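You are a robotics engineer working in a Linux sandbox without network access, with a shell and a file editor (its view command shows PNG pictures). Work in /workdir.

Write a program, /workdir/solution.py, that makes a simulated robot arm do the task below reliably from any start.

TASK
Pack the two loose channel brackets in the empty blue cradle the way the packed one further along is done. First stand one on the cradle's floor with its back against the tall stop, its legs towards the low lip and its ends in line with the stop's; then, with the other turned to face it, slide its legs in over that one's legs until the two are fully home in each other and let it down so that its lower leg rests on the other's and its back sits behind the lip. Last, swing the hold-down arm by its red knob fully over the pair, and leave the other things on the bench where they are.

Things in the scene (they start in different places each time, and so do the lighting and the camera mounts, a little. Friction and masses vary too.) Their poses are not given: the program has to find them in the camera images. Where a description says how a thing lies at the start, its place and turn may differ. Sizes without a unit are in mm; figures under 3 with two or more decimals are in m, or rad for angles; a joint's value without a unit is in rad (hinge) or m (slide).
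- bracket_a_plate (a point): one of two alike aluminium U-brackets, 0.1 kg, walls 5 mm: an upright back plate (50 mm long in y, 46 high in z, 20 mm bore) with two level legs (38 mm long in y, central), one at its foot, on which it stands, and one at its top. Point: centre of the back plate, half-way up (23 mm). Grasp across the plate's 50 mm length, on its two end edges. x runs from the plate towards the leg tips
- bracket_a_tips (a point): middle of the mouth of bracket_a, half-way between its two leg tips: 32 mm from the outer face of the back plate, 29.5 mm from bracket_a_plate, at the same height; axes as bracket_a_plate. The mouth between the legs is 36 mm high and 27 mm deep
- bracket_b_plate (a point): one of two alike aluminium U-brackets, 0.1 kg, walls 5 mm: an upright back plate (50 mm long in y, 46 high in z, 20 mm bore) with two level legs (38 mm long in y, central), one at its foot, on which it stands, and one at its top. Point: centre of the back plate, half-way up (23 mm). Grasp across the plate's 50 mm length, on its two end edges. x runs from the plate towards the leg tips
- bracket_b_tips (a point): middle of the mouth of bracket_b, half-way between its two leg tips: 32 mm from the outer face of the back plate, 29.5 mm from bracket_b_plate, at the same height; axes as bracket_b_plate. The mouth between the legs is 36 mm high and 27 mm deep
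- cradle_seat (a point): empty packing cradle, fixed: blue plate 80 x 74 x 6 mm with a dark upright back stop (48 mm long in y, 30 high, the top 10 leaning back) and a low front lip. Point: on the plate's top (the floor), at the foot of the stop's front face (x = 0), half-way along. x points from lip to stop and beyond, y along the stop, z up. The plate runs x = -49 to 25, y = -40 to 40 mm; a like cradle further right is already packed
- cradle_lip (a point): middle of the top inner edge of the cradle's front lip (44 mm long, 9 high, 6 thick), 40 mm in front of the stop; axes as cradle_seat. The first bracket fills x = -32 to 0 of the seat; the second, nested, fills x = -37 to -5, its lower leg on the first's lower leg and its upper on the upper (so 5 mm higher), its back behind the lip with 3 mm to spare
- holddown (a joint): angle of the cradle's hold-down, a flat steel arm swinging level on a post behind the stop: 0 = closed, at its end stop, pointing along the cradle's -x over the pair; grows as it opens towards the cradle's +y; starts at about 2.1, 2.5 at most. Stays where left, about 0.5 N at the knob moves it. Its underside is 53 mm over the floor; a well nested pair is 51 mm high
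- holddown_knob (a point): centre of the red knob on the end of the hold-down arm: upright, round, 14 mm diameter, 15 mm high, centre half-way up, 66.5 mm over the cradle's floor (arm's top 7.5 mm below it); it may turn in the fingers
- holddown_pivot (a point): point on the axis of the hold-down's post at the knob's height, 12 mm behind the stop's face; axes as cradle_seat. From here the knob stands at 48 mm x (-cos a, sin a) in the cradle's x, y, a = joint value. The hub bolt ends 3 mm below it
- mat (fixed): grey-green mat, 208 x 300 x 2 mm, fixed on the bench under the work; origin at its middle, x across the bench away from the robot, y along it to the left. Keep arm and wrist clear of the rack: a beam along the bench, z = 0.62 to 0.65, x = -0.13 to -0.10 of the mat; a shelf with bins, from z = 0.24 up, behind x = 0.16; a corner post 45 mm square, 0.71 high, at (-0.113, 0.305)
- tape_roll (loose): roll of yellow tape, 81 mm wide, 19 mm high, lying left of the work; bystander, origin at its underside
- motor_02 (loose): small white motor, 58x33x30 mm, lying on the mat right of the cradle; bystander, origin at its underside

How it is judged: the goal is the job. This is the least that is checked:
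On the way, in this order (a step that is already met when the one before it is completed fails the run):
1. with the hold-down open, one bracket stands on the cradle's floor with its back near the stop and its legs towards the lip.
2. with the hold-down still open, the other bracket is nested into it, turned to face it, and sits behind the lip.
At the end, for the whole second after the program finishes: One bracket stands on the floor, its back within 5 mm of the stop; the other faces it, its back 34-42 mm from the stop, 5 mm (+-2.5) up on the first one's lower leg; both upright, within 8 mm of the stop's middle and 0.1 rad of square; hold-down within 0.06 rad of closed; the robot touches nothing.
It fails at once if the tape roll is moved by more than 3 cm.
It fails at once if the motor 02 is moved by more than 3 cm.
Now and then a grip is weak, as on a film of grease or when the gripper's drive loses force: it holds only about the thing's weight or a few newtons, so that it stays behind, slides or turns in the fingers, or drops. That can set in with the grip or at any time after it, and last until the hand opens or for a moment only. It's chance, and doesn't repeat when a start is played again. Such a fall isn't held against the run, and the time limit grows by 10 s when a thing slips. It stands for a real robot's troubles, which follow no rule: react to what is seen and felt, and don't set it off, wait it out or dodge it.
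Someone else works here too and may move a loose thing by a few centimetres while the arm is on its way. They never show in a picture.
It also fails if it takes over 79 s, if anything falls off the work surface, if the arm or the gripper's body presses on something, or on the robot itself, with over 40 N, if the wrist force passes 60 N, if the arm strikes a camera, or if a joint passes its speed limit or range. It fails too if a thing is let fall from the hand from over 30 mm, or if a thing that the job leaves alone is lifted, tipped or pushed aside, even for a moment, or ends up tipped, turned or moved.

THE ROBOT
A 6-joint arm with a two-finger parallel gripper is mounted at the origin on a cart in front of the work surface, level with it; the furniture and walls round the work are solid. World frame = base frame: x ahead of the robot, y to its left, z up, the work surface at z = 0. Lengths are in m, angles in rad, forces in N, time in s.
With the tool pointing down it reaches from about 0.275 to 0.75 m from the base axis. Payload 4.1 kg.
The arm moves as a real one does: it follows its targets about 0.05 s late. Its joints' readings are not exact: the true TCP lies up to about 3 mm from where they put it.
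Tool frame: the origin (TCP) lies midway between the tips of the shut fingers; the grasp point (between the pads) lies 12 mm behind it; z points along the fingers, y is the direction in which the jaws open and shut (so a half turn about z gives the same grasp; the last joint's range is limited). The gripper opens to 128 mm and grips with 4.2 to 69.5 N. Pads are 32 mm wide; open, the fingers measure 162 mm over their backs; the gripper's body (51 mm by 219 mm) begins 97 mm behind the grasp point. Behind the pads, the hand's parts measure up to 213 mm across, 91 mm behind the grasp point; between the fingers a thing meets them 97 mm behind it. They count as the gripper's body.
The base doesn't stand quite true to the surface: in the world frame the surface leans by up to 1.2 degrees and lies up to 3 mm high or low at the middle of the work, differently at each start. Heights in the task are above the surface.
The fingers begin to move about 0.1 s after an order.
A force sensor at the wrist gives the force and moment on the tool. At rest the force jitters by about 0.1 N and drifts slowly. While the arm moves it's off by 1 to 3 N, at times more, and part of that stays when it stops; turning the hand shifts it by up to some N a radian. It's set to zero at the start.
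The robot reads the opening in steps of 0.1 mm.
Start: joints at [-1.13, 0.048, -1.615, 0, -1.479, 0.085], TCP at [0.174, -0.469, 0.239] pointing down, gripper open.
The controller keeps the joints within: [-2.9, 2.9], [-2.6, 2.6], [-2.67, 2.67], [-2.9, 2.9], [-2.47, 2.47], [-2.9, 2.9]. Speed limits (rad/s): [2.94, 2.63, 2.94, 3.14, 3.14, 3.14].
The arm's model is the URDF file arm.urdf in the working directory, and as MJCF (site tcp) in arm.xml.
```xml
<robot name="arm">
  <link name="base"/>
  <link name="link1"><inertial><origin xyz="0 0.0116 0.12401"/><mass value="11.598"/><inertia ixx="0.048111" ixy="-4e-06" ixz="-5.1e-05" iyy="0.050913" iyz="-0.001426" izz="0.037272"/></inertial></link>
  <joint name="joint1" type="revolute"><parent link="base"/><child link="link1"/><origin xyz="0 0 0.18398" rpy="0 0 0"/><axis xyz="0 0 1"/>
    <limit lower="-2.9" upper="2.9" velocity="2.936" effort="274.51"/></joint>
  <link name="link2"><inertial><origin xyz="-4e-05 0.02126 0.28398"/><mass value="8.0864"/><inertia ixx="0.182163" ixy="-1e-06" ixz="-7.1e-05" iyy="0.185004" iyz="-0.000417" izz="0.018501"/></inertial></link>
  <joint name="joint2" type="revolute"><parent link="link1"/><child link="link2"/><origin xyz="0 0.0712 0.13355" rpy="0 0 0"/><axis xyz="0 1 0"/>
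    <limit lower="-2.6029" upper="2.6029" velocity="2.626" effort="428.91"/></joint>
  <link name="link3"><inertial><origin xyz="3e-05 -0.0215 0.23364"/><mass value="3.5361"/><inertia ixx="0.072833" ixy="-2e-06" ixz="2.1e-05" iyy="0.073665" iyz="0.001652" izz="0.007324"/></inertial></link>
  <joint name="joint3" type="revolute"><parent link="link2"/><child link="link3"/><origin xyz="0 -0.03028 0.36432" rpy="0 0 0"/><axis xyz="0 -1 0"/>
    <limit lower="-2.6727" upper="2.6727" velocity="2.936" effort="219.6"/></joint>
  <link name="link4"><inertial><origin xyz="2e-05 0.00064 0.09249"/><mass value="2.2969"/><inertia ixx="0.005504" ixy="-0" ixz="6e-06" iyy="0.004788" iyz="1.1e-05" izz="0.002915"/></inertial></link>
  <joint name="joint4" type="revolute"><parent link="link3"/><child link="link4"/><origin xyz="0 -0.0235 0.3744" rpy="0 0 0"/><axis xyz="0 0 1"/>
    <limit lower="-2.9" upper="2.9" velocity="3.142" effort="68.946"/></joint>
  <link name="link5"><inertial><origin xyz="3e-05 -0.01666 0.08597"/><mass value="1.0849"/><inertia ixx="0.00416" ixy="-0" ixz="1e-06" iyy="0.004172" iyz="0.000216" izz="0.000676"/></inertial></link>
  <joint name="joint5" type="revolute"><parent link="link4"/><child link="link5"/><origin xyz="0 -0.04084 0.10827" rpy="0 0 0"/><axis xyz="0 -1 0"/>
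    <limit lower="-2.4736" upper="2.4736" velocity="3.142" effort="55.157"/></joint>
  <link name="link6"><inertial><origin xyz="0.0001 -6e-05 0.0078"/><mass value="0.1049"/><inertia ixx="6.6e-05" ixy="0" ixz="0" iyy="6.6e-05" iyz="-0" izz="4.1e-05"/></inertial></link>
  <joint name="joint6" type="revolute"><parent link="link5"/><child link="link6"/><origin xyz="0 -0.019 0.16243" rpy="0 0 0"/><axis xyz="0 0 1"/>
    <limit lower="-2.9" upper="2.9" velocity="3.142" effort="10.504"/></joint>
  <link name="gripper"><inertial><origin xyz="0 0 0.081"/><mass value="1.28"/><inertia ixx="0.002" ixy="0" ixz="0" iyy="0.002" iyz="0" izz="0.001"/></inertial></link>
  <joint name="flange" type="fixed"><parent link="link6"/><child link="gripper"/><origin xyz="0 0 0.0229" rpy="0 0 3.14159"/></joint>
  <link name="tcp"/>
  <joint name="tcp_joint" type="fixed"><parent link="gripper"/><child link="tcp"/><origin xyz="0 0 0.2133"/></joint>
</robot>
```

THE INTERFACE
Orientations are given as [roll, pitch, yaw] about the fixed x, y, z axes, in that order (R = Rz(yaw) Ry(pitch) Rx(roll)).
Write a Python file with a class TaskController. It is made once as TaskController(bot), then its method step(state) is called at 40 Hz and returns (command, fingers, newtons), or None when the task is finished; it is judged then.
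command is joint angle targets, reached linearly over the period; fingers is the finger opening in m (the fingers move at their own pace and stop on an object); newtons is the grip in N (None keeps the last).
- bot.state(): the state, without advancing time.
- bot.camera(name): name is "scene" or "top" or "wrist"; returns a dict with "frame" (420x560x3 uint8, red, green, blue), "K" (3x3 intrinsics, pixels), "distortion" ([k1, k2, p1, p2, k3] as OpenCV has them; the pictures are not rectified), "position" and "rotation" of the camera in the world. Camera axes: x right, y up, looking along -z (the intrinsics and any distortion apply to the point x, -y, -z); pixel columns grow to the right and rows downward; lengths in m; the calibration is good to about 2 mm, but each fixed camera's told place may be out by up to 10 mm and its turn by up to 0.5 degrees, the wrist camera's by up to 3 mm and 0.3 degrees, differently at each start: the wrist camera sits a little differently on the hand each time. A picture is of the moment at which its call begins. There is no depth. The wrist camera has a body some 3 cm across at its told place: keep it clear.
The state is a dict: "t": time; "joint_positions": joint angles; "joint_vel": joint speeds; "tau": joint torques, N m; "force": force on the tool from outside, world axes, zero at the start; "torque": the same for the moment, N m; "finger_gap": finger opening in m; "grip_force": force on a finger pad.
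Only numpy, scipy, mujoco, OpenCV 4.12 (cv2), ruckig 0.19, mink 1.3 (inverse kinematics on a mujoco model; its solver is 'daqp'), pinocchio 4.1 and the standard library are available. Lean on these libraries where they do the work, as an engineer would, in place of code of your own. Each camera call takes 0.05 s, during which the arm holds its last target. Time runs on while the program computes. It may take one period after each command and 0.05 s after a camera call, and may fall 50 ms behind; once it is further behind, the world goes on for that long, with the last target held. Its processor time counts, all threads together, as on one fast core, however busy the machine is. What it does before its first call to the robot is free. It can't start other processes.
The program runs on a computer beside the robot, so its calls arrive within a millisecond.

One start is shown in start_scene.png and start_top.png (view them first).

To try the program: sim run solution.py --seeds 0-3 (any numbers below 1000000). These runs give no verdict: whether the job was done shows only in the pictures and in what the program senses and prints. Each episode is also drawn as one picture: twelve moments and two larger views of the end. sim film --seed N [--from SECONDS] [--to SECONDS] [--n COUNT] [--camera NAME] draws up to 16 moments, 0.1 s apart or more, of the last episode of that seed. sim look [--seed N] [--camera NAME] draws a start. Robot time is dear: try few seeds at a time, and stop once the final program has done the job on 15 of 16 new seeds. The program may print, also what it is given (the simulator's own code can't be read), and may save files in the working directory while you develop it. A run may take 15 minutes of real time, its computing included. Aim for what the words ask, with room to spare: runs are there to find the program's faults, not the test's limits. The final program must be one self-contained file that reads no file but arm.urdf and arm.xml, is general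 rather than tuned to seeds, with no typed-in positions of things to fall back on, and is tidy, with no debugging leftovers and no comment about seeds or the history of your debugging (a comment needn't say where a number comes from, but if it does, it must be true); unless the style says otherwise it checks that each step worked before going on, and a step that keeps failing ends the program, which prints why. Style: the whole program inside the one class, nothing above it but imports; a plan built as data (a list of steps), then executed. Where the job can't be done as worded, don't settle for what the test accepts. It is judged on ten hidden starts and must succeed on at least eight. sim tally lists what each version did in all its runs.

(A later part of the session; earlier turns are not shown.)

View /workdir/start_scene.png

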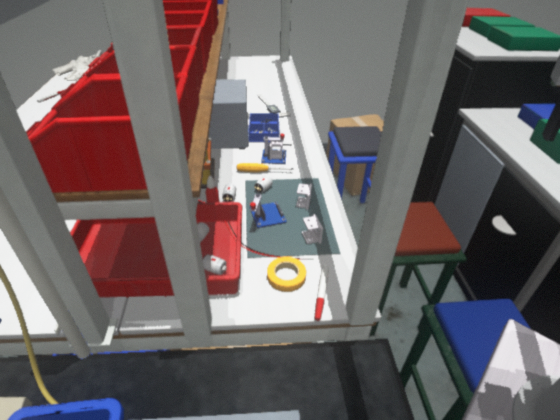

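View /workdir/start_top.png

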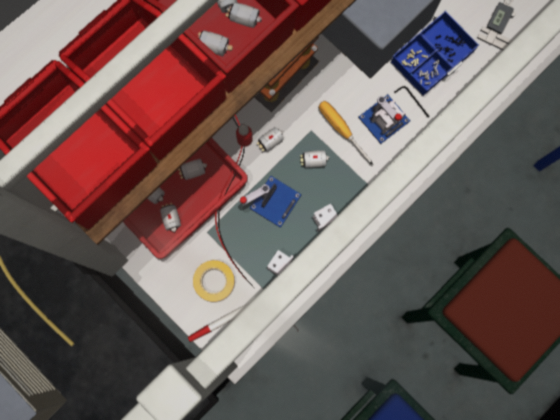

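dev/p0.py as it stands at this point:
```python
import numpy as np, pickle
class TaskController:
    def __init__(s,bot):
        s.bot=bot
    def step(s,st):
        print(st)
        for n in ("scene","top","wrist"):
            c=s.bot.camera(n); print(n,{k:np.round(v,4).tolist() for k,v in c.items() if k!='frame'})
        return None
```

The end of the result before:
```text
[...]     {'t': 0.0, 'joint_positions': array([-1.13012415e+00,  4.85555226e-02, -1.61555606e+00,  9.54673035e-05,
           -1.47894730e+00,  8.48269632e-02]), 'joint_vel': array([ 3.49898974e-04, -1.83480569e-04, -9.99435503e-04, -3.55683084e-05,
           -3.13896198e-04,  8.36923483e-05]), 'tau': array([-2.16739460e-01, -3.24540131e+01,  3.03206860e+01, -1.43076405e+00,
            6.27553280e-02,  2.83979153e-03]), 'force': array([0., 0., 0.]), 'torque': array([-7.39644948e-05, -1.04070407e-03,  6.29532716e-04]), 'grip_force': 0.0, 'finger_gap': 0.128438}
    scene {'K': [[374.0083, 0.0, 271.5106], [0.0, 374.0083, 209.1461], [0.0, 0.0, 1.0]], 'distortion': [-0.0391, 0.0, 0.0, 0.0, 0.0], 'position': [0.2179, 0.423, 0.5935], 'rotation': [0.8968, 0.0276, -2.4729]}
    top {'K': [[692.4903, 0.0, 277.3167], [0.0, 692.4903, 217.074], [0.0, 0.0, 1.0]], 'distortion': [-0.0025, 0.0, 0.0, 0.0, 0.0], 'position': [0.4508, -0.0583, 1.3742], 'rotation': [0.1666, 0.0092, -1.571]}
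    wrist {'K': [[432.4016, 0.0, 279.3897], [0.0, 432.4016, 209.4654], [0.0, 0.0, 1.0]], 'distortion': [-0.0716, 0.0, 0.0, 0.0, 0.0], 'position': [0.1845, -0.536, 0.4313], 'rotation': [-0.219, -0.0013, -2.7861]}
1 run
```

```bash
cd /workdir; cat > dev/p0.py <<'E'
import numpy as np, pickle, time
class TaskController:
    def __init__(s,bot):
        s.bot=bot
    def step(s,st):
        d={n:s.bot.camera(n) for n in ("scene","top","wrist")}
        d['st']=st
        pickle.dump(d,open('/workdir/dev/s_%d.pkl'%(time.time()*1000%1e8),'wb'))
        print(d['top']['position'],d['top']['rotation'],d['scene']['position'],d['scene']['rotation'],d['wrist']['position'],d['wrist']['rotation'],d['wrist']['K'],d['wrist']['distortion'])
        return None
E
sim run dev/p0.py --seeds 0-3; ls dev
cat > dev/u.py <<'E'
import numpy as np, cv2, pickle, glob, mujoco
from scipy.spatial.transform import Rotation as Rot
def camR(c): return Rot.from_euler('xyz',c['rotation']).as_matrix()@np.diag([1,-1,-1])
def proj(c,P):
    p=(np.asarray(P,float)-c['position'])@camR(c); x=p[...,:2]/p[...,2:]; r2=(x*x).sum(-1,keepdims=True)
    K=np.array(c['K']);x=x*(1+c['distortion'][0]*r2); return x*[K[0,0],K[1,1]]+K[:2,2]
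def back(c,uv,z):
    x=cv2.undistortPoints(np.array(uv,float).reshape(-1,1,2),np.array(c['K']),np.array(c['distortion'])).reshape(-1,2)
    d=np.c_[x,np.ones(len(x))]@camR(c).T; p=np.array(c['position']); return p+d*((z-p[2])/d[:,2:])
def ortho(c,cx,cy,half,res,z=0):
    n=int(2*half/res); g=(np.arange(n)-n/2)*res
    X,Y=np.meshgrid(cx-g,cy-g,indexing='ij'); uv=proj(c,np.stack([X,Y,X*0+z],-1)).astype('f4')
    return cv2.remap(c['frame'],uv[...,0],uv[...,1],cv2.INTER_CUBIC)
def save(n,im): cv2.imwrite('/workdir/dev/'+n,im[...,::-1])
E
cd dev; python -c "
from u import *
ims=[]
for f in sorted(glob.glob('s_*.pkl')):
    d=pickle.load(open(f,'rb')); print(back(d['top'],[[275,200]],0))
    ims.append(ortho(d['top'],0.65,-0.1,0.3,0.001))
save('o.png',np.vstack([np.hstack(ims[:2]),np.hstack(ims[2:4])]))
m=mujoco.MjModel.from_xml_path('../arm.xml');D=mujoco.MjData(m);D.qpos[:]=d['st']['joint_positions'];mujoco.mj_kinematics(m,D)
R=D.site_xmat[0].reshape(3,3);print(D.site_xpos,R);c=d['wrist'];print(R.T@(c['position']-D.site_xpos[0]),R.T@camR(c))
"
```

View /workdir/dev/o.png

```text
seed 0: ran (1.45 s)
  peaks (forces smoothed over 0.04 s; joint_speed as a share of its limit): {'wrist_N': 0.02, 'joint_speed': 0.0}
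  printed:
    [ 0.45080629 -0.0582836   1.3741941 ] [ 0.1666415   0.00916411 -1.57103627] [0.21787895 0.42297001 0.59346908] [ 0.89677276  0.02757901 -2.47292508] [ 0.18449715 -0.53597826  0.43125917] [-2.18979669e-01 -1.28765987e-03 -2.78605782e+00] [[432.40155548   0.         279.38973401]
     [  0.         432.40155548 209.46540109]
     [  0.           0.           1.        ]] [-0.07155637  0.          0.          0.          0.        ]
seed 1: ran (1.45 s)
  peaks (forces smoothed over 0.04 s; joint_speed as a share of its limit): {'wrist_N': 0.05, 'joint_speed': 0.0}
  printed:
    [ 0.46776746 -0.05067281  1.36684675] [ 0.12629734 -0.00278025 -1.58974326] [0.24529736 0.44974086 0.59024834] [ 0.89576502 -0.00720121 -2.41448004] [ 0.18448861 -0.5359824   0.43125796] [-2.18978514e-01 -1.29753504e-03 -2.78606884e+00] [[432.40155548   0.         279.38973401]
     [  0.         432.40155548 209.46540109]
     [  0.           0.           1.        ]] [-0.07155637  0.          0.          0.          0.        ]
seed 2: ran (1.45 s)
  peaks (forces smoothed over 0.04 s; joint_speed as a share of its limit): {'wrist_N': 0.03, 'joint_speed': 0.0}
  printed:
    [ 0.43002513 -0.08098026  1.39548723] [ 0.1675343   0.02258313 -1.60047206] [0.20964155 0.42425344 0.594469  ] [ 0.89125196  0.01236259 -2.43144644] [ 0.18449971 -0.53597977  0.43125541] [-2.18979676e-01 -1.28583158e-03 -2.78605531e+00] [[432.40155548   0.         279.38973401]
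     [  0.         432.40155548 209.46540109]
     [  0.           0.           1.        ]] [-0.07155637  0.          0.          0.          0.        ]
seed 3: ran (1.45 s)
  peaks (forces smoothed over 0.04 s; joint_speed as a share of its limit): {'wrist_N': 0.02, 'joint_speed': 0.0}
  printed:
    [ 0.42217095 -0.06977309  1.38430486] [ 0.16969852  0.00830619 -1.58291304] [0.210874   0.44165199 0.58619179] [ 9.14292483e-01 -3.40962896e-04 -2.40829342e+00] [ 0.18462054 -0.53622708  0.43185513] [-2.17886080e-01 -1.18722883e-03 -2.78605272e+00] [[432.40155548   0.         279.38973401]
     [  0.         432.40155548 209.46540109]
     [  0.           0.           1.        ]] [-0.07155637  0.          0.          0.          0.        ]
4 run
p0.py
s_88011402.pkl
s_88012980.pkl
s_88013092.pkl
s_88013519.pkl
[[ 0.71695699 -0.04107199  0.        ]]
[[ 0.70261564 -0.0527787   0.        ]]
[[ 0.6756493  -0.05378814  0.        ]]
[[ 0.69484286 -0.05685837  0.        ]]
[[ 0.17417595 -0.46862607  0.23829076]] [[ 3.48360032e-01 -9.37360806e-01 -8.65140779e-05]
 [-9.37360720e-01 -3.48360037e-01  4.06312724e-04]
 [-4.10999669e-04 -6.04482148e-05 -9.99999914e-01]]
[ 0.06692546  0.01374744 -0.19359273] [[-2.81563877e-04 -9.76445240e-01 -2.15765185e-01]
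 [ 9.99999182e-01 -5.44111778e-04  1.15742356e-03]
 [-1.24756111e-03 -2.15764682e-01  9.76444594e-01]]
```

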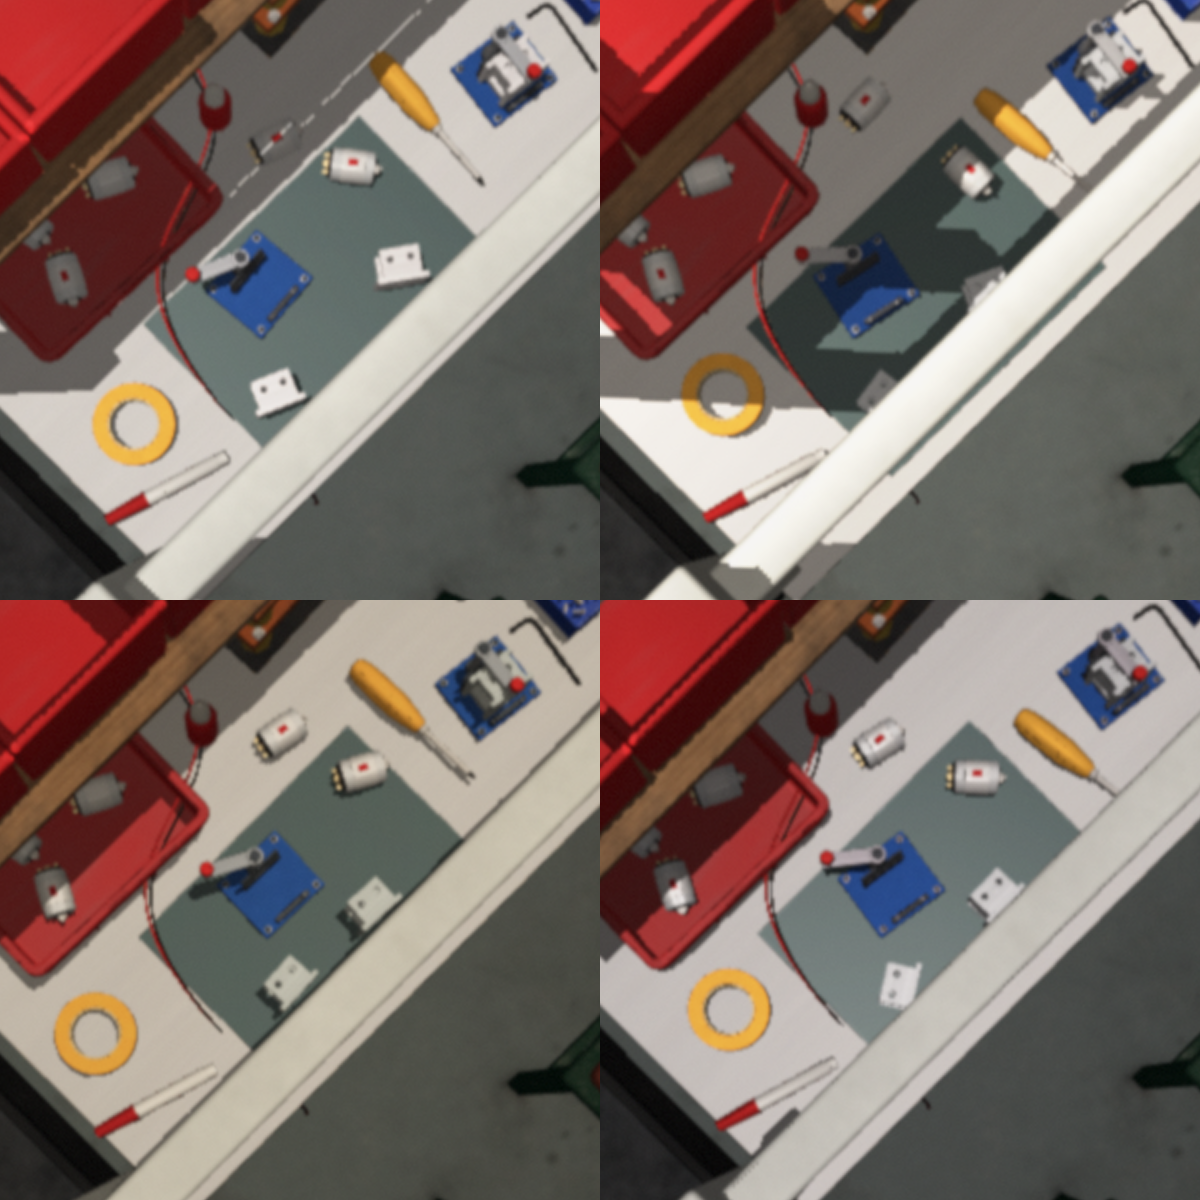

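```bash
cd /workdir; ls pics; sim film --seed 0 --n 2; sim look --seed 0 --camera foo; sim look --seed 0; cd dev; python -c "
from u import *
ims=[]
for f in sorted(glob.glob('s_*.pkl')):
    d=pickle.load(open(f,'rb'))
    row=[]
    for n in ('top','scene'):
        im=d[n]['frame'].copy()
        p=proj(d[n],[[.363,.016,0],[.363,.016,.71 if n=='top' else .4]]).astype(int); cv2.line(im,tuple(p[0]),tuple(p[1]),(0,255,0),1); row.append(im)
    ims.append(np.hstack(row))
save('o.png',np.vstack(ims[:2]))
"
```

View /workdir/dev/o.png

```text
look_1.png
look_2.png
picture: /workdir/pics/part_0_0.png
picture: /workdir/pics/look_4.png
refused: cameras: scene, top, wrist
```

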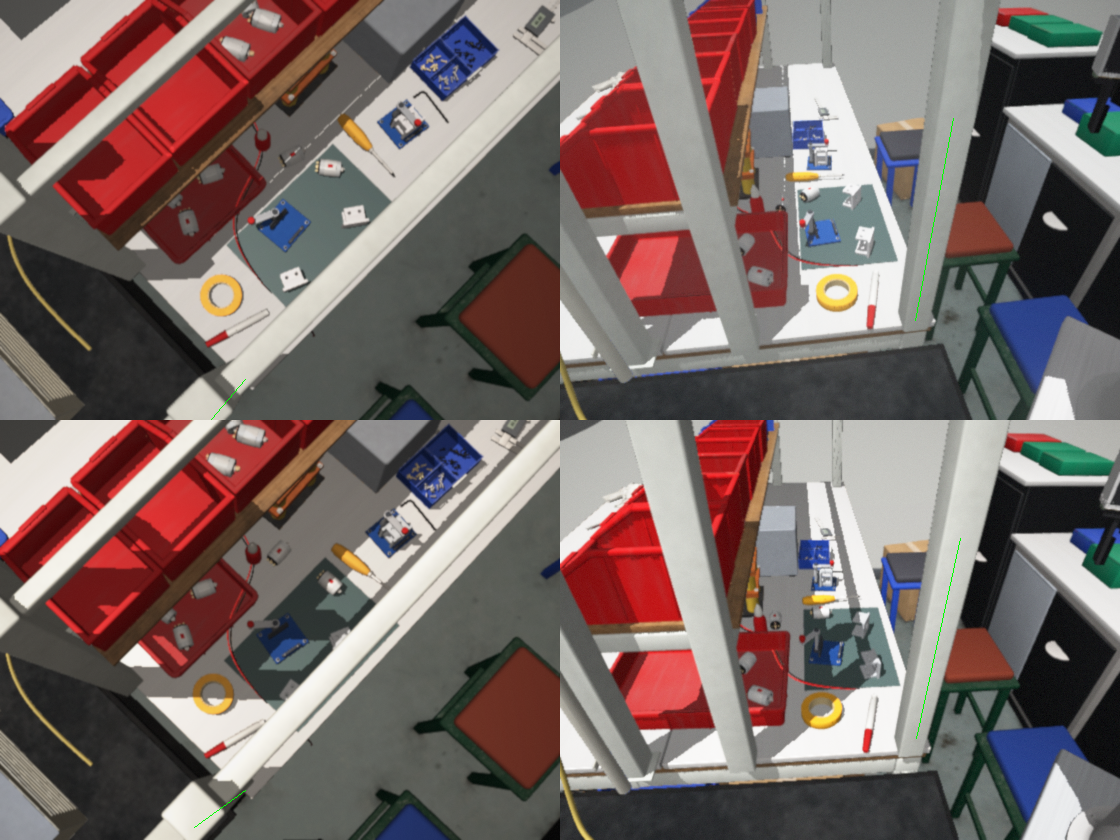

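View /workdir/pics/part_0_0.png

```bash
cd /workdir; ls -la pics . /tmp
```

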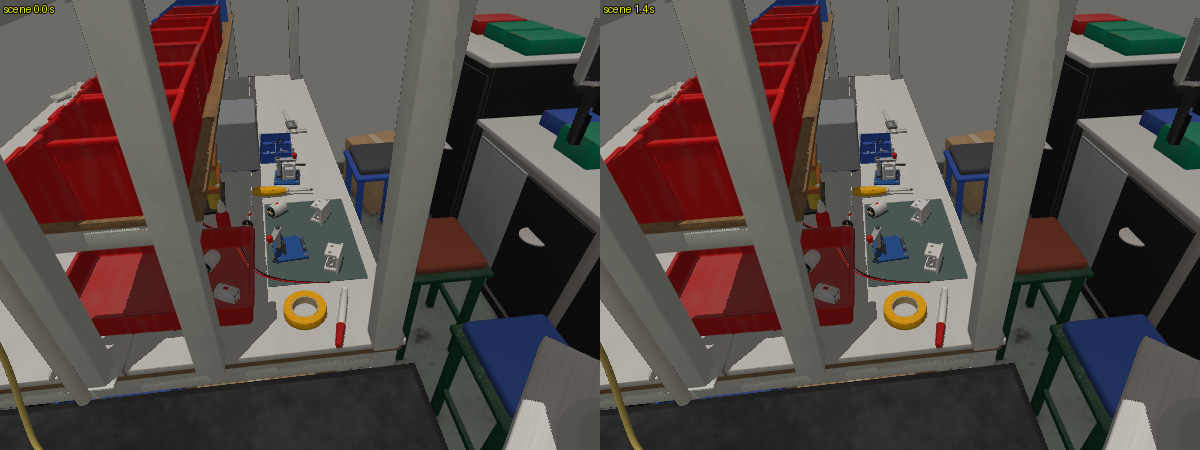

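```text
.:
total 684
drwxr-xr-x  4 agent agent   4096 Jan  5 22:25 .
drwxr-xr-x 23 root  root    4096 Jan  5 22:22 ..
-rw-r--r--  1 agent agent   3057 Jan  1  1970 arm.urdf
-rw-r--r--  1 agent agent   2093 Jan  1  1970 arm.xml
drwxr-xr-x  2 agent agent   4096 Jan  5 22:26 dev
drwxr-xr-x  2 agent agent   4096 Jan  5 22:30 pics
-rw-r--r--  1 agent agent 351560 Jan  1  1970 start_scene.png
-rw-r--r--  1 agent agent 321805 Jan  1  1970 start_top.png

/tmp:
total 24
drwxrwxrwt  6 root  root  4096 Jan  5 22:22 .
drwxr-xr-x 23 root  root  4096 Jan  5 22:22 ..
drwx------  3 agent agent 4096 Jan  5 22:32 bash_jobs.1000
drwxrwx--x  2   643   643 4096 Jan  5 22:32 bash_tool_e39e09cc-0cd5-49a2-9c70-80a3c7f40d5e
drwxr-xr-x  3   643   643 4096 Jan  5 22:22 line_io_timeout_responses
drwx------  3 61001 61001 4096 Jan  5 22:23 rq

pics:
total 1172
drwxr-xr-x 2 agent agent   4096 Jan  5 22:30 .
drwxr-xr-x 4 agent agent   4096 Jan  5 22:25 ..
-rw-r--r-- 1 agent agent 321556 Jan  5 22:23 look_1.png
-rw-r--r-- 1 agent agent 276107 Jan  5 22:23 look_2.png
-rw-r--r-- 1 agent agent 348086 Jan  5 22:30 look_4.png
-rw-r--r-- 1 agent agent 238222 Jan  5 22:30 part_0_0.png
```

```bash
cd /workdir/dev; cat > kin.py <<'E'
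import numpy as np, mujoco
from scipy.spatial.transform import Rotation as Rot
MAT=np.array([0.652,-0.125,0]); MY=np.radians(44.6)
def Rz(a): return Rot.from_euler('z',a).as_matrix()
def W(x,y,z=0): return MAT+Rz(MY)@[x,y,z]
sp=mujoco.MjSpec.from_file('/workdir/arm.xml')
G=mujoco.mjtGeom
for b,ft,r in [('link2',[0,.02,0,0,.02,.364],.065),('link3',[0,-.0235,0,0,-.0235,.374],.052),('link4',[0,0,0,0,0,.108],.052),('link5',[0,-.019,0,0,-.019,.17],.042)]:
    sp.body(b).add_geom(type=G.mjGEOM_CAPSULE,fromto=ft,size=[r,0,0],name=b)
sp.body('gripper').add_geom(type=G.mjGEOM_BOX,pos=[0,0,.055],size=[.026,.11,.055],name='hand')
sp.body('gripper').add_geom(type=G.mjGEOM_SPHERE,pos=[.067,.014,.02],size=[.025,0,0],name='cam')
rk=sp.worldbody.add_body(pos=MAT,quat=[np.cos(MY/2),0,0,np.sin(MY/2)])
for n,p,s in [('post',[-.113,.305,.355],[.0225,.0225,.355]),('beam',[-.115,-.4,.635],[.015,.7,.015]),('shelf',[.36,-.4,.5],[.2,.7,.26]),('bench',[.2,-.4,-.02],[.34,.73,.02])]:
    rk.add_geom(type=G.mjGEOM_BOX,pos=p,size=s,name=n)
m=sp.compile(); d=mujoco.MjData(m)
def fk(q):
    d.qpos[:]=q; mujoco.mj_kinematics(m,d); return d.site_xpos[0].copy(), d.site_xmat[0].reshape(3,3).copy()
def ik(p,R,q):
    q=np.array(q,float);J=np.zeros((6,6))
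    for i in range(60):
        p0,R0=fk(q); e=np.r_[p-p0,Rot.from_matrix(R@R0.T).as_rotvec()]
        if abs(e).max()<1e-6:
            q=(q+np.pi)%(2*np.pi)-np.pi; return q
        mujoco.mj_comPos(m,d); mujoco.mj_jacSite(m,d,J[:3],J[3:],0)
        dq=J.T@np.linalg.solve(J@J.T+1e-5*np.eye(6),e); q+=dq*min(1,.4/abs(dq).max())
def clear(q):
    fk(q); return min((round(mujoco.mj_geomDistance(m,d,a,b,.3,None),3),m.geom(a).name,m.geom(b).name) for a in range(6) for b in range(6,10))
def tool(yaw,tilt,roll=0):
    # tool x ~ heading yaw; fingers lean forward along heading by tilt
    return Rz(yaw)@Rot.from_euler('y',-tilt).as_matrix()@Rot.from_euler('x',np.pi+roll).as_matrix()
def both(p,R):
    q=ik(p,R,[-.4,.4,-1.5,0,-1.3,0])
    if q is None: return None,None
    f=q.copy();f[3]+=np.pi;f[4]*=-1;f[5]+=np.pi
    return q,ik(p,R,f)
def show(n,p,R):
    s=n
    for q in both(p,R):
        s+='  | '+('none' if q is None else '%s %s %s'%(np.round(q,2),clear(q),'LIM' if (abs(q)>m.jnt_range[:,1]-.02).any() else ''))
    print(s)
E
python -c "
from kin import *
np.set_printoptions(suppress=True,linewidth=200)
r=np.radians
show('survey',W(-.14,0,.13),tool(MY,r(30)))
for n,p in [('cradle',W(.06,.04,.03)),('left',W(-.04,.10,.03)),('right',W(-.03,-.06,.03))]:
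  for dy in ([-10,0,10] if n=='cradle' else [-40,-20,0,40]):
    for t in ([-25,-15] if n=='right' else [])+[0,20,30,40,50]: show('%s %d %d'%(n,dy,t),p,tool(MY+r(dy),r(t)))
"
```

```text
survey  | [-0.66  0.29 -1.63  0.56 -1.21 -1.64] (0.123, 'link2', 'post')   | [-0.85  0.28 -1.77 -2.57  1.19  1.27] (0.128, 'link2', 'post') 
cradle -10 0  | [-0.02  0.65 -1.31 -0.   -1.19 -0.62] (-0.051, 'link3', 'post')   | [-0.2   0.64 -1.32 -3.14  1.19  2.34] (-0.018, 'link3', 'post') LIM
cradle -10 20  | [-0.16  0.43 -1.63  0.32 -0.85 -0.95] (-0.03, 'link3', 'post')   | [-0.36  0.42 -1.73 -2.75  0.83  1.93] (0.039, 'link3', 'post') 
cradle -10 30  | [-0.26  0.38 -1.74  0.59 -0.75 -1.25] (0.004, 'link3', 'post')   | [-0.44  0.37 -1.9  -2.43  0.72  1.59] (0.066, 'link3', 'post') 
cradle -10 40  | [-0.37  0.38 -1.82  0.91 -0.74 -1.62] (0.044, 'link3', 'post')   | [-0.5   0.37 -2.03 -2.06  0.71  1.18] (0.087, 'link3', 'post') 
cradle -10 50  | [-0.5   0.43 -1.87  1.22 -0.81 -1.98] (0.076, 'hand', 'bench')   | [-0.56  0.42 -2.11 -1.73  0.79  0.82] (0.0, 'hand', 'post') 
cradle 0 0  | [-0.02  0.65 -1.31 -0.   -1.19 -0.8 ] (-0.051, 'link3', 'post')   | [-0.2   0.64 -1.32 -3.14  1.19  2.17] (-0.018, 'link3', 'post') LIM
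cradle 0 20  | [-0.19  0.48 -1.56  0.36 -0.93 -1.16] (-0.02, 'link3', 'post')   | [-0.38  0.47 -1.67 -2.73  0.9   1.74] (0.046, 'link3', 'post') 
cradle 0 30  | [-0.3   0.45 -1.65  0.61 -0.88 -1.43] (0.017, 'link3', 'post')   | [-0.47  0.44 -1.81 -2.45  0.84  1.44] (0.075, 'link3', 'post') 
cradle 0 40  | [-0.41  0.46 -1.7   0.87 -0.89 -1.73] (0.056, 'link3', 'post')   | [-0.55  0.46 -1.9  -2.17  0.86  1.12] (0.077, 'link2', 'post') 
cradle 0 50  | [-0.52  0.53 -1.73  1.11 -0.97 -2.01] (0.059, 'link2', 'post')   | [-0.61  0.52 -1.96 -1.93  0.94  0.85] (0.067, 'link2', 'post') 
cradle 10 0  | [-0.02  0.65 -1.31  0.   -1.19 -0.97] (-0.051, 'link3', 'post')   | [-0.2   0.64 -1.32 -3.14  1.19  1.99] (-0.018, 'link3', 'post') LIM
cradle 10 20  | [-0.21  0.53 -1.49  0.38 -1.02 -1.35] (-0.013, 'link3', 'post')   | [-0.39  0.52 -1.6  -2.73  0.99  1.57] (0.05, 'link3', 'post') 
cradle 10 30  | [-0.32  0.52 -1.54  0.6  -1.   -1.59] (0.025, 'link3', 'post')   | [-0.49  0.52 -1.69 -2.49  0.96  1.32] (0.0, 'hand', 'post') 
cradle 10 40  | [-0.43  0.56 -1.57  0.82 -1.04 -1.82] (0.048, 'link2', 'post')   | [-0.57  0.55 -1.76 -2.27  1.    1.07] (0.057, 'link2', 'post') 
cradle 10 50  | [-0.53  0.63 -1.57  1.01 -1.12 -2.04] (0.038, 'link2', 'post')   | [-0.64  0.63 -1.79 -2.09  1.08  0.85] (0.055, 'link2', 'post') 
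left -40 0  | [-0.07  0.37 -1.69 -0.   -1.08 -0.15] (-0.059, 'link3', 'post')   | [-0.29  0.36 -1.7  -3.14  1.08  2.78] (0.013, 'link3', 'post') LIM
left -40 20  | [-0.12  0.08 -2.08  0.11 -0.64 -0.28] (-0.045, 'link4', 'post')   | [-0.4   0.07 -2.14 -2.87  0.63  2.47] (0.0, 'hand', 'post') 
left -40 30  | [-0.16 -0.02 -2.24  0.29 -0.42 -0.48] (-0.031, 'link4', 'post')   | [-0.45 -0.03 -2.37 -2.49  0.43  2.07] (0.027, 'hand', 'post') 
left -40 40  | [-0.26 -0.07 -2.34  0.84 -0.29 -1.08] (-0.001, 'hand', 'post')   | [-0.4  -0.08 -2.56 -1.63  0.3   1.25] (-0.001, 'hand', 'post') 
left -40 50  | [-0.49 -0.04 -2.43  1.67 -0.43 -2.06] (-0.018, 'hand', 'post')   | [-0.31 -0.03 -2.64 -0.8   0.42  0.49] (-0.018, 'hand', 'post') 
left -20 0  | [-0.07  0.37 -1.69  0.   -1.08 -0.5 ] (-0.059, 'link3', 'post')   | [-0.29  0.36 -1.7  -3.14  1.08  2.43] (0.013, 'link3', 'post') LIM
left -20 20  | [-0.22  0.14 -1.99  0.31 -0.75 -0.85] (-0.008, 'link3', 'post')   | [-0.47  0.13 -2.09 -2.73  0.74  1.96] (0.046, 'hand', 'post') 
left -20 30  | [-0.34  0.08 -2.1   0.61 -0.66 -1.2 ] (0.031, 'link4', 'post')   | [-0.57  0.07 -2.27 -2.37  0.65  1.56] (0.035, 'hand', 'post') 
left -20 40  | [-0.49  0.08 -2.18  0.98 -0.66 -1.65] (0.029, 'hand', 'post')   | [-0.64  0.08 -2.4  -1.96  0.65  1.1 ] (0.029, 'hand', 'post') 
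left -20 50  | [-0.65  0.16 -2.23  1.31 -0.78 -2.1 ] (0.029, 'hand', 'post')   | [-0.71  0.16 -2.47 -1.62  0.77  0.69] (0.029, 'hand', 'post') 
left 0 0  | [-0.07  0.37 -1.69  0.   -1.08 -0.85] (-0.059, 'link3', 'post')   | [-0.29  0.36 -1.7  -3.14  1.08  2.08] (0.013, 'link3', 'post') LIM
left 0 20  | [-0.29  0.24 -1.87  0.39 -0.9  -1.3 ] (0.016, 'link3', 'post')   | [-0.52  0.23 -1.98 -2.7   0.88  1.57] (0.072, 'hand', 'post') 
left 0 30  | [-0.43  0.23 -1.92  0.64 -0.89 -1.6 ] (0.062, 'link3', 'post')   | [-0.63  0.22 -2.09 -2.44  0.87  1.26] (0.072, 'hand', 'post') 
left 0 40  | [-0.57  0.28 -1.95  0.88 -0.95 -1.9 ] (0.072, 'hand', 'post')   | [-0.73  0.27 -2.15 -2.21  0.92  0.96] (0.072, 'hand', 'post') 
left 0 50  | [-0.7   0.38 -1.95  1.07 -1.05 -2.16] (0.072, 'hand', 'post')   | [-0.82  0.37 -2.18 -2.03  1.02  0.71] (0.072, 'hand', 'post') 
left 40 0  | [-0.07  0.37 -1.69  0.   -1.08 -1.55] (-0.059, 'link3', 'post')   | [-0.29  0.36 -1.7  -3.14  1.08  1.38] (0.013, 'link3', 'post') LIM
left 40 20  | [-0.32  0.46 -1.58  0.37 -1.2  -1.94] (0.024, 'link3', 'post')   | [-0.51  0.45 -1.68 -2.8   1.18  0.99] (0.078, 'link2', 'post') 
left 40 30  | [-0.43  0.55 -1.51  0.51 -1.3  -2.1 ] (0.05, 'link2', 'post')   | [-0.6   0.54 -1.64 -2.67  1.27  0.85] (0.0, 'hand', 'post') 
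left 40 40  | [-0.52  0.66 -1.42  0.63 -1.42 -2.21] (0.032, 'link2', 'post')   | [-0.67  0.66 -1.57 -2.56  1.38  0.74] (0.0, 'hand', 'shelf') 
left 40 50  | [-0.59  0.8  -1.33  0.74 -1.55 -2.29] (0.035, 'link2', 'post')   | [-0.73  0.79 -1.49 -2.48  1.5   0.65] (0.07, 'link2', 'post') 
right -40 -25  | none  | none
right -40 -15  | [-0.18  1.07 -0.68 -0.07 -1.65 -0.25] (-0.053, 'link2', 'post')   | [-0.33  1.06 -0.67  3.04  1.65  2.74] (-0.048, 'link2', 'post') LIM
right -40 0  | [-0.21  0.73 -1.18 -0.   -1.23 -0.29] (-0.013, 'link3', 'post')   | [-0.38  0.72 -1.2  -3.14  1.23  2.68] (0.006, 'link2', 'post') LIM
right -40 20  | [-0.28  0.44 -1.64  0.18 -0.75 -0.48] (0.012, 'link3', 'post')   | [-0.49  0.43 -1.71 -2.86  0.73  2.39] (0.081, 'link3', 'post') 
right -40 30  | [-0.33  0.35 -1.8   0.4  -0.54 -0.72] (0.0, 'hand', 'bench')   | [-0.54  0.34 -1.93 -2.51  0.51  2.03] (0.096, 'link3', 'post') 
right -40 40  | [-0.42  0.31 -1.92  0.86 -0.42 -1.21] (0.058, 'link3', 'post')   | [-0.53  0.3  -2.13 -1.83  0.39  1.35] (0.092, 'hand', 'bench') 
right -40 50  | [-0.55  0.33 -2.    1.48 -0.47 -1.92] (0.0, 'hand', 'bench')   | [-0.51  0.33 -2.24 -1.16  0.48  0.7 ] (0.076, 'hand', 'bench') 
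right -20 -25  | [-0.09  1.3  -0.35 -0.22 -1.87 -0.55] (-0.064, 'link4', 'shelf')   | [-0.23  1.28 -0.32  2.87  1.88  2.44] (-0.082, 'link2', 'post') 
right -20 -15  | [-0.13  1.   -0.79 -0.14 -1.57 -0.55] (-0.04, 'link3', 'post')   | [-0.29  0.99 -0.77  2.97  1.58  2.44] (-0.051, 'link2', 'post') LIM
right -20 0  | [-0.21  0.73 -1.18 -0.   -1.23 -0.64] (-0.013, 'link3', 'post')   | [-0.38  0.72 -1.2  -3.14  1.23  2.33] (0.006, 'link2', 'post') LIM
right -20 20  | [-0.36  0.5  -1.53  0.32 -0.88 -0.96] (0.037, 'link3', 'post')   | [-0.54  0.5  -1.62 -2.76  0.86  1.94] (0.067, 'link2', 'post') 
right -20 30  | [-0.45  0.45 -1.64  0.58 -0.78 -1.24] (0.068, 'link3', 'post')   | [-0.62  0.45 -1.8  -2.45  0.74  1.61] (0.0, 'hand', 'bench') 
right -20 40  | [-0.55  0.45 -1.72  0.89 -0.76 -1.59] (0.08, 'link2', 'post')   | [-0.68  0.44 -1.93 -2.08  0.72  1.22] (0.088, 'link2', 'post') 
right -20 50  | [-0.67  0.49 -1.78  1.2  -0.82 -1.94] (0.076, 'hand', 'bench')   | [-0.73  0.49 -2.02 -1.76  0.8   0.87] (0.076, 'hand', 'bench') 
right 0 -25  | [-0.04  1.08 -0.73 -0.31 -1.64 -0.79] (-0.069, 'link4', 'shelf')   | [-0.18  1.07 -0.67  2.79  1.66  2.2 ] (-0.055, 'link2', 'post') 
right 0 -15  | [-0.1   0.91 -0.95 -0.2  -1.45 -0.84] (-0.052, 'link3', 'post')   | [-0.26  0.9  -0.91  2.92  1.47  2.15] (-0.039, 'link2', 'post') LIM
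right 0 0  | [-0.21  0.73 -1.18  0.   -1.23 -0.99] (-0.013, 'link3', 'post')   | [-0.38  0.72 -1.2  -3.14  1.23  1.98] (0.006, 'link2', 'post') LIM
right 0 20  | [-0.4   0.6  -1.38  0.37 -1.05 -1.35] (0.0, 'hand', 'bench')   | [-0.57  0.6  -1.48 -2.74  1.02  1.59] (0.049, 'link2', 'post') 
right 0 30  | [-0.5   0.6  -1.43  0.59 -1.03 -1.57] (0.042, 'link2', 'post')   | [-0.66  0.59 -1.58 -2.51  0.99  1.34] (0.062, 'link2', 'post') 
right 0 40  | [-0.61  0.63 -1.46  0.81 -1.07 -1.79] (0.049, 'link2', 'post')   | [-0.74  0.63 -1.65 -2.29  1.02  1.1 ] (0.0, 'hand', 'bench') 
right 0 50  | [-0.7   0.7  -1.46  1.   -1.14 -2.  ] (0.0, 'hand', 'bench')   | [-0.8   0.7  -1.68 -2.11  1.1   0.9 ] (0.076, 'hand', 'bench') 
right 40 -25  | [ 0.02  0.74 -1.3  -0.47 -1.19 -1.26] (-0.044, 'link3', 'post')   | [-0.13  0.73 -1.2   2.68  1.23  1.7 ] (-0.041, 'link3', 'post') 
right 40 -15  | [-0.07  0.71 -1.27 -0.28 -1.18 -1.43] (-0.06, 'link3', 'post')   | [-0.23  0.7  -1.22  2.86  1.2   1.53] (-0.005, 'link3', 'post') 
right 40 0  | [-0.21  0.73 -1.18  0.   -1.23 -1.69] (-0.013, 'link3', 'post')   | [-0.38  0.72 -1.2  -3.14  1.23  1.28] (0.006, 'link2', 'post') LIM
right 40 20  | [-0.4   0.86 -0.99  0.34 -1.41 -1.95] (-0.013, 'link2', 'post')   | [-0.56  0.85 -1.08 -2.82  1.38  1.02] (0.024, 'link2', 'post') 
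right 40 30  | [-0.49  0.97 -0.86  0.48 -1.54 -2.04] (-0.001, 'link2', 'post')   | [-0.63  0.96 -0.99 -2.7   1.49  0.93] (0.038, 'link2', 'post') 
right 40 40  | [-0.56  1.1  -0.71  0.62 -1.67 -2.08] (0.017, 'link2', 'post')   | [-0.69  1.09 -0.86 -2.58  1.62  0.88] (0.056, 'link2', 'post') 
right 40 50  | [-0.62  1.26 -0.52  0.75 -1.81 -2.08] (0.036, 'link2', 'post')   | [-0.73  1.26 -0.7  -2.46  1.76  0.86] (0.068, 'link2', 'post')
```

```bash
cd /workdir/dev; python -c "
from kin import *
import pickle
np.set_printoptions(suppress=True,linewidth=200,precision=3)
r=np.radians
q0=np.array([-1.13,0.048,-1.615,0,-1.479,0.085])
P=[(W(-.14,0,.13),0,30),(W(-.07,.09,.10),0,30),(W(0.0,.04,.10),0,30),(W(-.07,-.06,.10),0,30),(W(-.06,-.03,.10),-40,28),(W(-.04,-.05,.10),45,25)]
Q=[both(p,tool(MY+r(a),r(t)))[1] for p,a,t in P]
pickle.dump(Q,open('Q.pkl','wb'))
for a,b in zip([q0]+Q,Q):
  for s in np.linspace(0,1,9 if a is q0 else 3):
    q=a+(b-a)*s;p=fk(q)[0]; print(q,p,Rz(-MY)@(p-MAT),clear(q))
"
cat > p1.py <<'E'
import numpy as np, pickle, time
class TaskController:
    def __init__(s,bot):
        s.bot=bot; s.g=s.run()
    def step(s,st):
        s.st=st; return next(s.g,None)
    def run(s):
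        q=s.st['joint_positions']; out=[]
        def snap():
            d={n:s.bot.camera(n) for n in ("scene","top","wrist")}; d['st']=s.st; out.append(d)
        snap()
        for i,t in enumerate(pickle.load(open('/workdir/dev/Q.pkl','rb'))):
            n=int(40*max(1.2,abs(t-q).max()*1.2)); g=[.128,.128,.08,.05,0,.08][i]
            for k in range(1,n+12):
                u=min(1,k/n); yield q+(t-q)*(3*u*u-2*u**3),g,20
                if i in(2,4) and k%2 and k<30: print(round(s.st['finger_gap'],4),round(s.st['grip_force'],1),end='; ')
            q=t; snap(); print(s.st['force'],s.st['joint_positions']-q)
        pickle.dump(out,open('/workdir/dev/v_%d.pkl'%(time.time()*1000%1e8),'wb'))
E
```

```text
[-1.13   0.048 -1.615  0.    -1.479  0.085] [ 0.174 -0.468  0.238] [-0.581  0.091  0.238] (0.171, 'link2', 'post')
[-1.095  0.077 -1.634 -0.322 -1.145  0.233] [ 0.149 -0.625  0.268] [-0.709 -0.002  0.268] (0.167, 'link2', 'post')
[-1.06   0.106 -1.653 -0.643 -0.812  0.382] [ 0.187 -0.75   0.346] [-0.77  -0.118  0.346] (0.162, 'link2', 'post')
[-1.025  0.134 -1.673 -0.965 -0.478  0.53 ] [ 0.298 -0.813  0.429] [-0.735 -0.241  0.429] (0.157, 'link2', 'post')
[-0.989  0.163 -1.692 -1.287 -0.145  0.679] [ 0.456 -0.793  0.471] [-0.609 -0.338  0.471] (0.152, 'link2', 'post')
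[-0.954  0.192 -1.711 -1.609  0.189  0.827] [ 0.606 -0.691  0.444] [-0.431 -0.371  0.444] (0.147, 'link2', 'post')
[-0.919  0.221 -1.73  -1.93   0.523  0.976] [ 0.69  -0.534  0.353] [-0.26  -0.318  0.353] (0.141, 'link2', 'post')
[-0.884  0.25  -1.749 -2.252  0.856  1.124] [ 0.672 -0.364  0.232] [-0.153 -0.184  0.232] (0.135, 'link2', 'post')
[-0.849  0.278 -1.769 -2.574  1.19   1.273] [ 0.552 -0.223  0.13 ] [-0.14  0.    0.13] (0.128, 'link2', 'post')
[-0.849  0.278 -1.769 -2.574  1.19   1.273] [ 0.552 -0.223  0.13 ] [-0.14  0.    0.13] (0.128, 'link2', 'post')
[-0.776  0.196 -1.902 -2.549  1.113  1.3  ] [ 0.55  -0.166  0.116] [-0.101  0.043  0.116] (0.129, 'hand', 'post')
[-0.704  0.113 -2.035 -2.524  1.036  1.326] [ 0.539 -0.11   0.1  ] [-0.07  0.09  0.1 ] (0.082, 'hand', 'post')
[-0.704  0.113 -2.035 -2.524  1.036  1.326] [ 0.539 -0.11   0.1  ] [-0.07  0.09  0.1 ] (0.082, 'hand', 'post')
[-0.642  0.199 -1.934 -2.523  1.017  1.386] [ 0.581 -0.106  0.101] [-0.037  0.063  0.101] (0.109, 'hand', 'post')
[-0.58   0.286 -1.833 -2.521  0.999  1.446] [ 0.624 -0.097  0.1  ] [-0.    0.04  0.1 ] (0.0, 'hand', 'bench')
[-0.58   0.286 -1.833 -2.521  0.999  1.446] [ 0.624 -0.097  0.1  ] [-0.    0.04  0.1 ] (0.0, 'hand', 'bench')
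[-0.653  0.385 -1.701 -2.539  1.062  1.407] [ 0.638 -0.156  0.102] [-0.032 -0.012  0.102] (0.098, 'link2', 'post')
[-0.727  0.484 -1.569 -2.556  1.125  1.368] [ 0.644 -0.217  0.1  ] [-0.07 -0.06  0.1 ] (0.085, 'link2', 'post')
[-0.727  0.484 -1.569 -2.556  1.125  1.368] [ 0.644 -0.217  0.1  ] [-0.07 -0.06  0.1 ] (0.085, 'link2', 'post')
[-0.651  0.319 -1.764 -2.614  0.905  1.769] [ 0.64  -0.202  0.096] [-0.063 -0.046  0.096] (0.115, 'link2', 'post')
[-0.575  0.153 -1.959 -2.672  0.686  2.171] [ 0.63  -0.188  0.1  ] [-0.06 -0.03  0.1 ] (0.109, 'link3', 'post')
[-0.575  0.153 -1.959 -2.672  0.686  2.171] [ 0.63  -0.188  0.1  ] [-0.06 -0.03  0.1 ] (0.109, 'link3', 'post')
[-0.586  0.497 -1.469 -2.728  1.13   1.554] [ 0.669 -0.183  0.104] [-0.029 -0.053  0.104] (0.07, 'link2', 'post')
[-0.596  0.842 -0.979 -2.783  1.574  0.937] [ 0.659 -0.189  0.1  ] [-0.04 -0.05  0.1 ] (0.034, 'link2', 'post')
```

```bash
cd /workdir/dev; python -c "
from kin import *
import pickle
r=np.radians
Q=pickle.load(open('Q.pkl','rb'));Q[-1]=both(W(-.08,-.0,.10),tool(MY+r(40),r(28)))[1];print(clear(Q[-1]));pickle.dump(Q,open('Q.pkl','wb'))"; cd ..; sim run dev/p1.py --seeds 0 --film; cd dev; python -c "
from u import *
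o=pickle.load(open(sorted(glob.glob('v_*'))[-1],'rb'))
save('o.png',np.vstack([np.hstack([o[i]['wrist']['frame'] for i in r]) for r in ([1,2,3],[4,5,6])]))
save('o2.png',np.vstack([np.hstack([o[i][n]['frame'] for i in [2,3,6]]) for n in ('scene','top')]))
"
```

View /workdir/dev/o.png

View /workdir/dev/o2.png

```text
(0.059, 'link2', 'post')
seed 0: ran (13.52 s)
  peaks (forces smoothed over 0.04 s; joint_speed as a share of its limit): {'wrist_N': 1.45, 'joint_speed': 0.4}
  printed:
    [-1.38169406 -1.23434945 -0.52289275] [ 6.28930153e-05  5.12224972e-04 -3.34686830e-04 -2.04389440e-04
     -9.94203269e-06 -1.59399716e-05]
    [-1.54269434 -1.82466334 -0.36143874] [ 1.44280259e-04  1.06215688e-03  1.47026279e-03 -3.69668512e-05
     -9.40726797e-05 -2.73090468e-06]
    0.128 0.0; 0.128 0.0; 0.1265 0.0; 0.1193 0.0; 0.1101 0.0; 0.0998 0.0; 0.0894 0.0; 0.0833 0.0; 0.0812 0.0; 0.0805 0.0; 0.0802 0.0; 0.08 0.0; 0.08 0.0; 0.08 0.0; 0.08 0.0; [-1.5410772  -1.0244183  -0.50262154] [ 4.50205240e-04 -1.21762374e-03 -7.93251629e-04  6.61188100e-05
     -5.34001497e-06  5.10229451e-05]
    [-1.2166295  -1.01410264 -0.48860321] [ 1.16087548e-05 -1.55847566e-03 -1.28851122e-03  1.57604382e-05
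      1.39568296e-04 -7.12470874e-05]
    0.0501 0.0; 0.0501 0.0; 0.0484 0.0; 0.0414 0.0; 0.032 0.0; 0.0219 0.0; 0.0115 0.0; 0.004 0.0; 0.0013 0.0; 0.0004 0.0; 0.0004 0.0; 0.0004 0.0; 0.0004 0.0; 0.0004 0.0; 0.0004 0.0; [-0.83355379 -0.04381261 -0.79003214] [ 4.00637044e-04  2.74556047e-03  2.11702628e-03  6.74168839e-06
      1.99157459e-04 -1.18186102e-04]
    [-0.81465308 -1.65484112 -0.63215282] [-7.34382162e-04 -2.49427517e-03 -2.10544804e-03 -1.62157104e-05
     -2.88857614e-04  1.17267784e-04]
seed 0 drawn, picture: /workdir/pics/film_6_0.png
1 run
```

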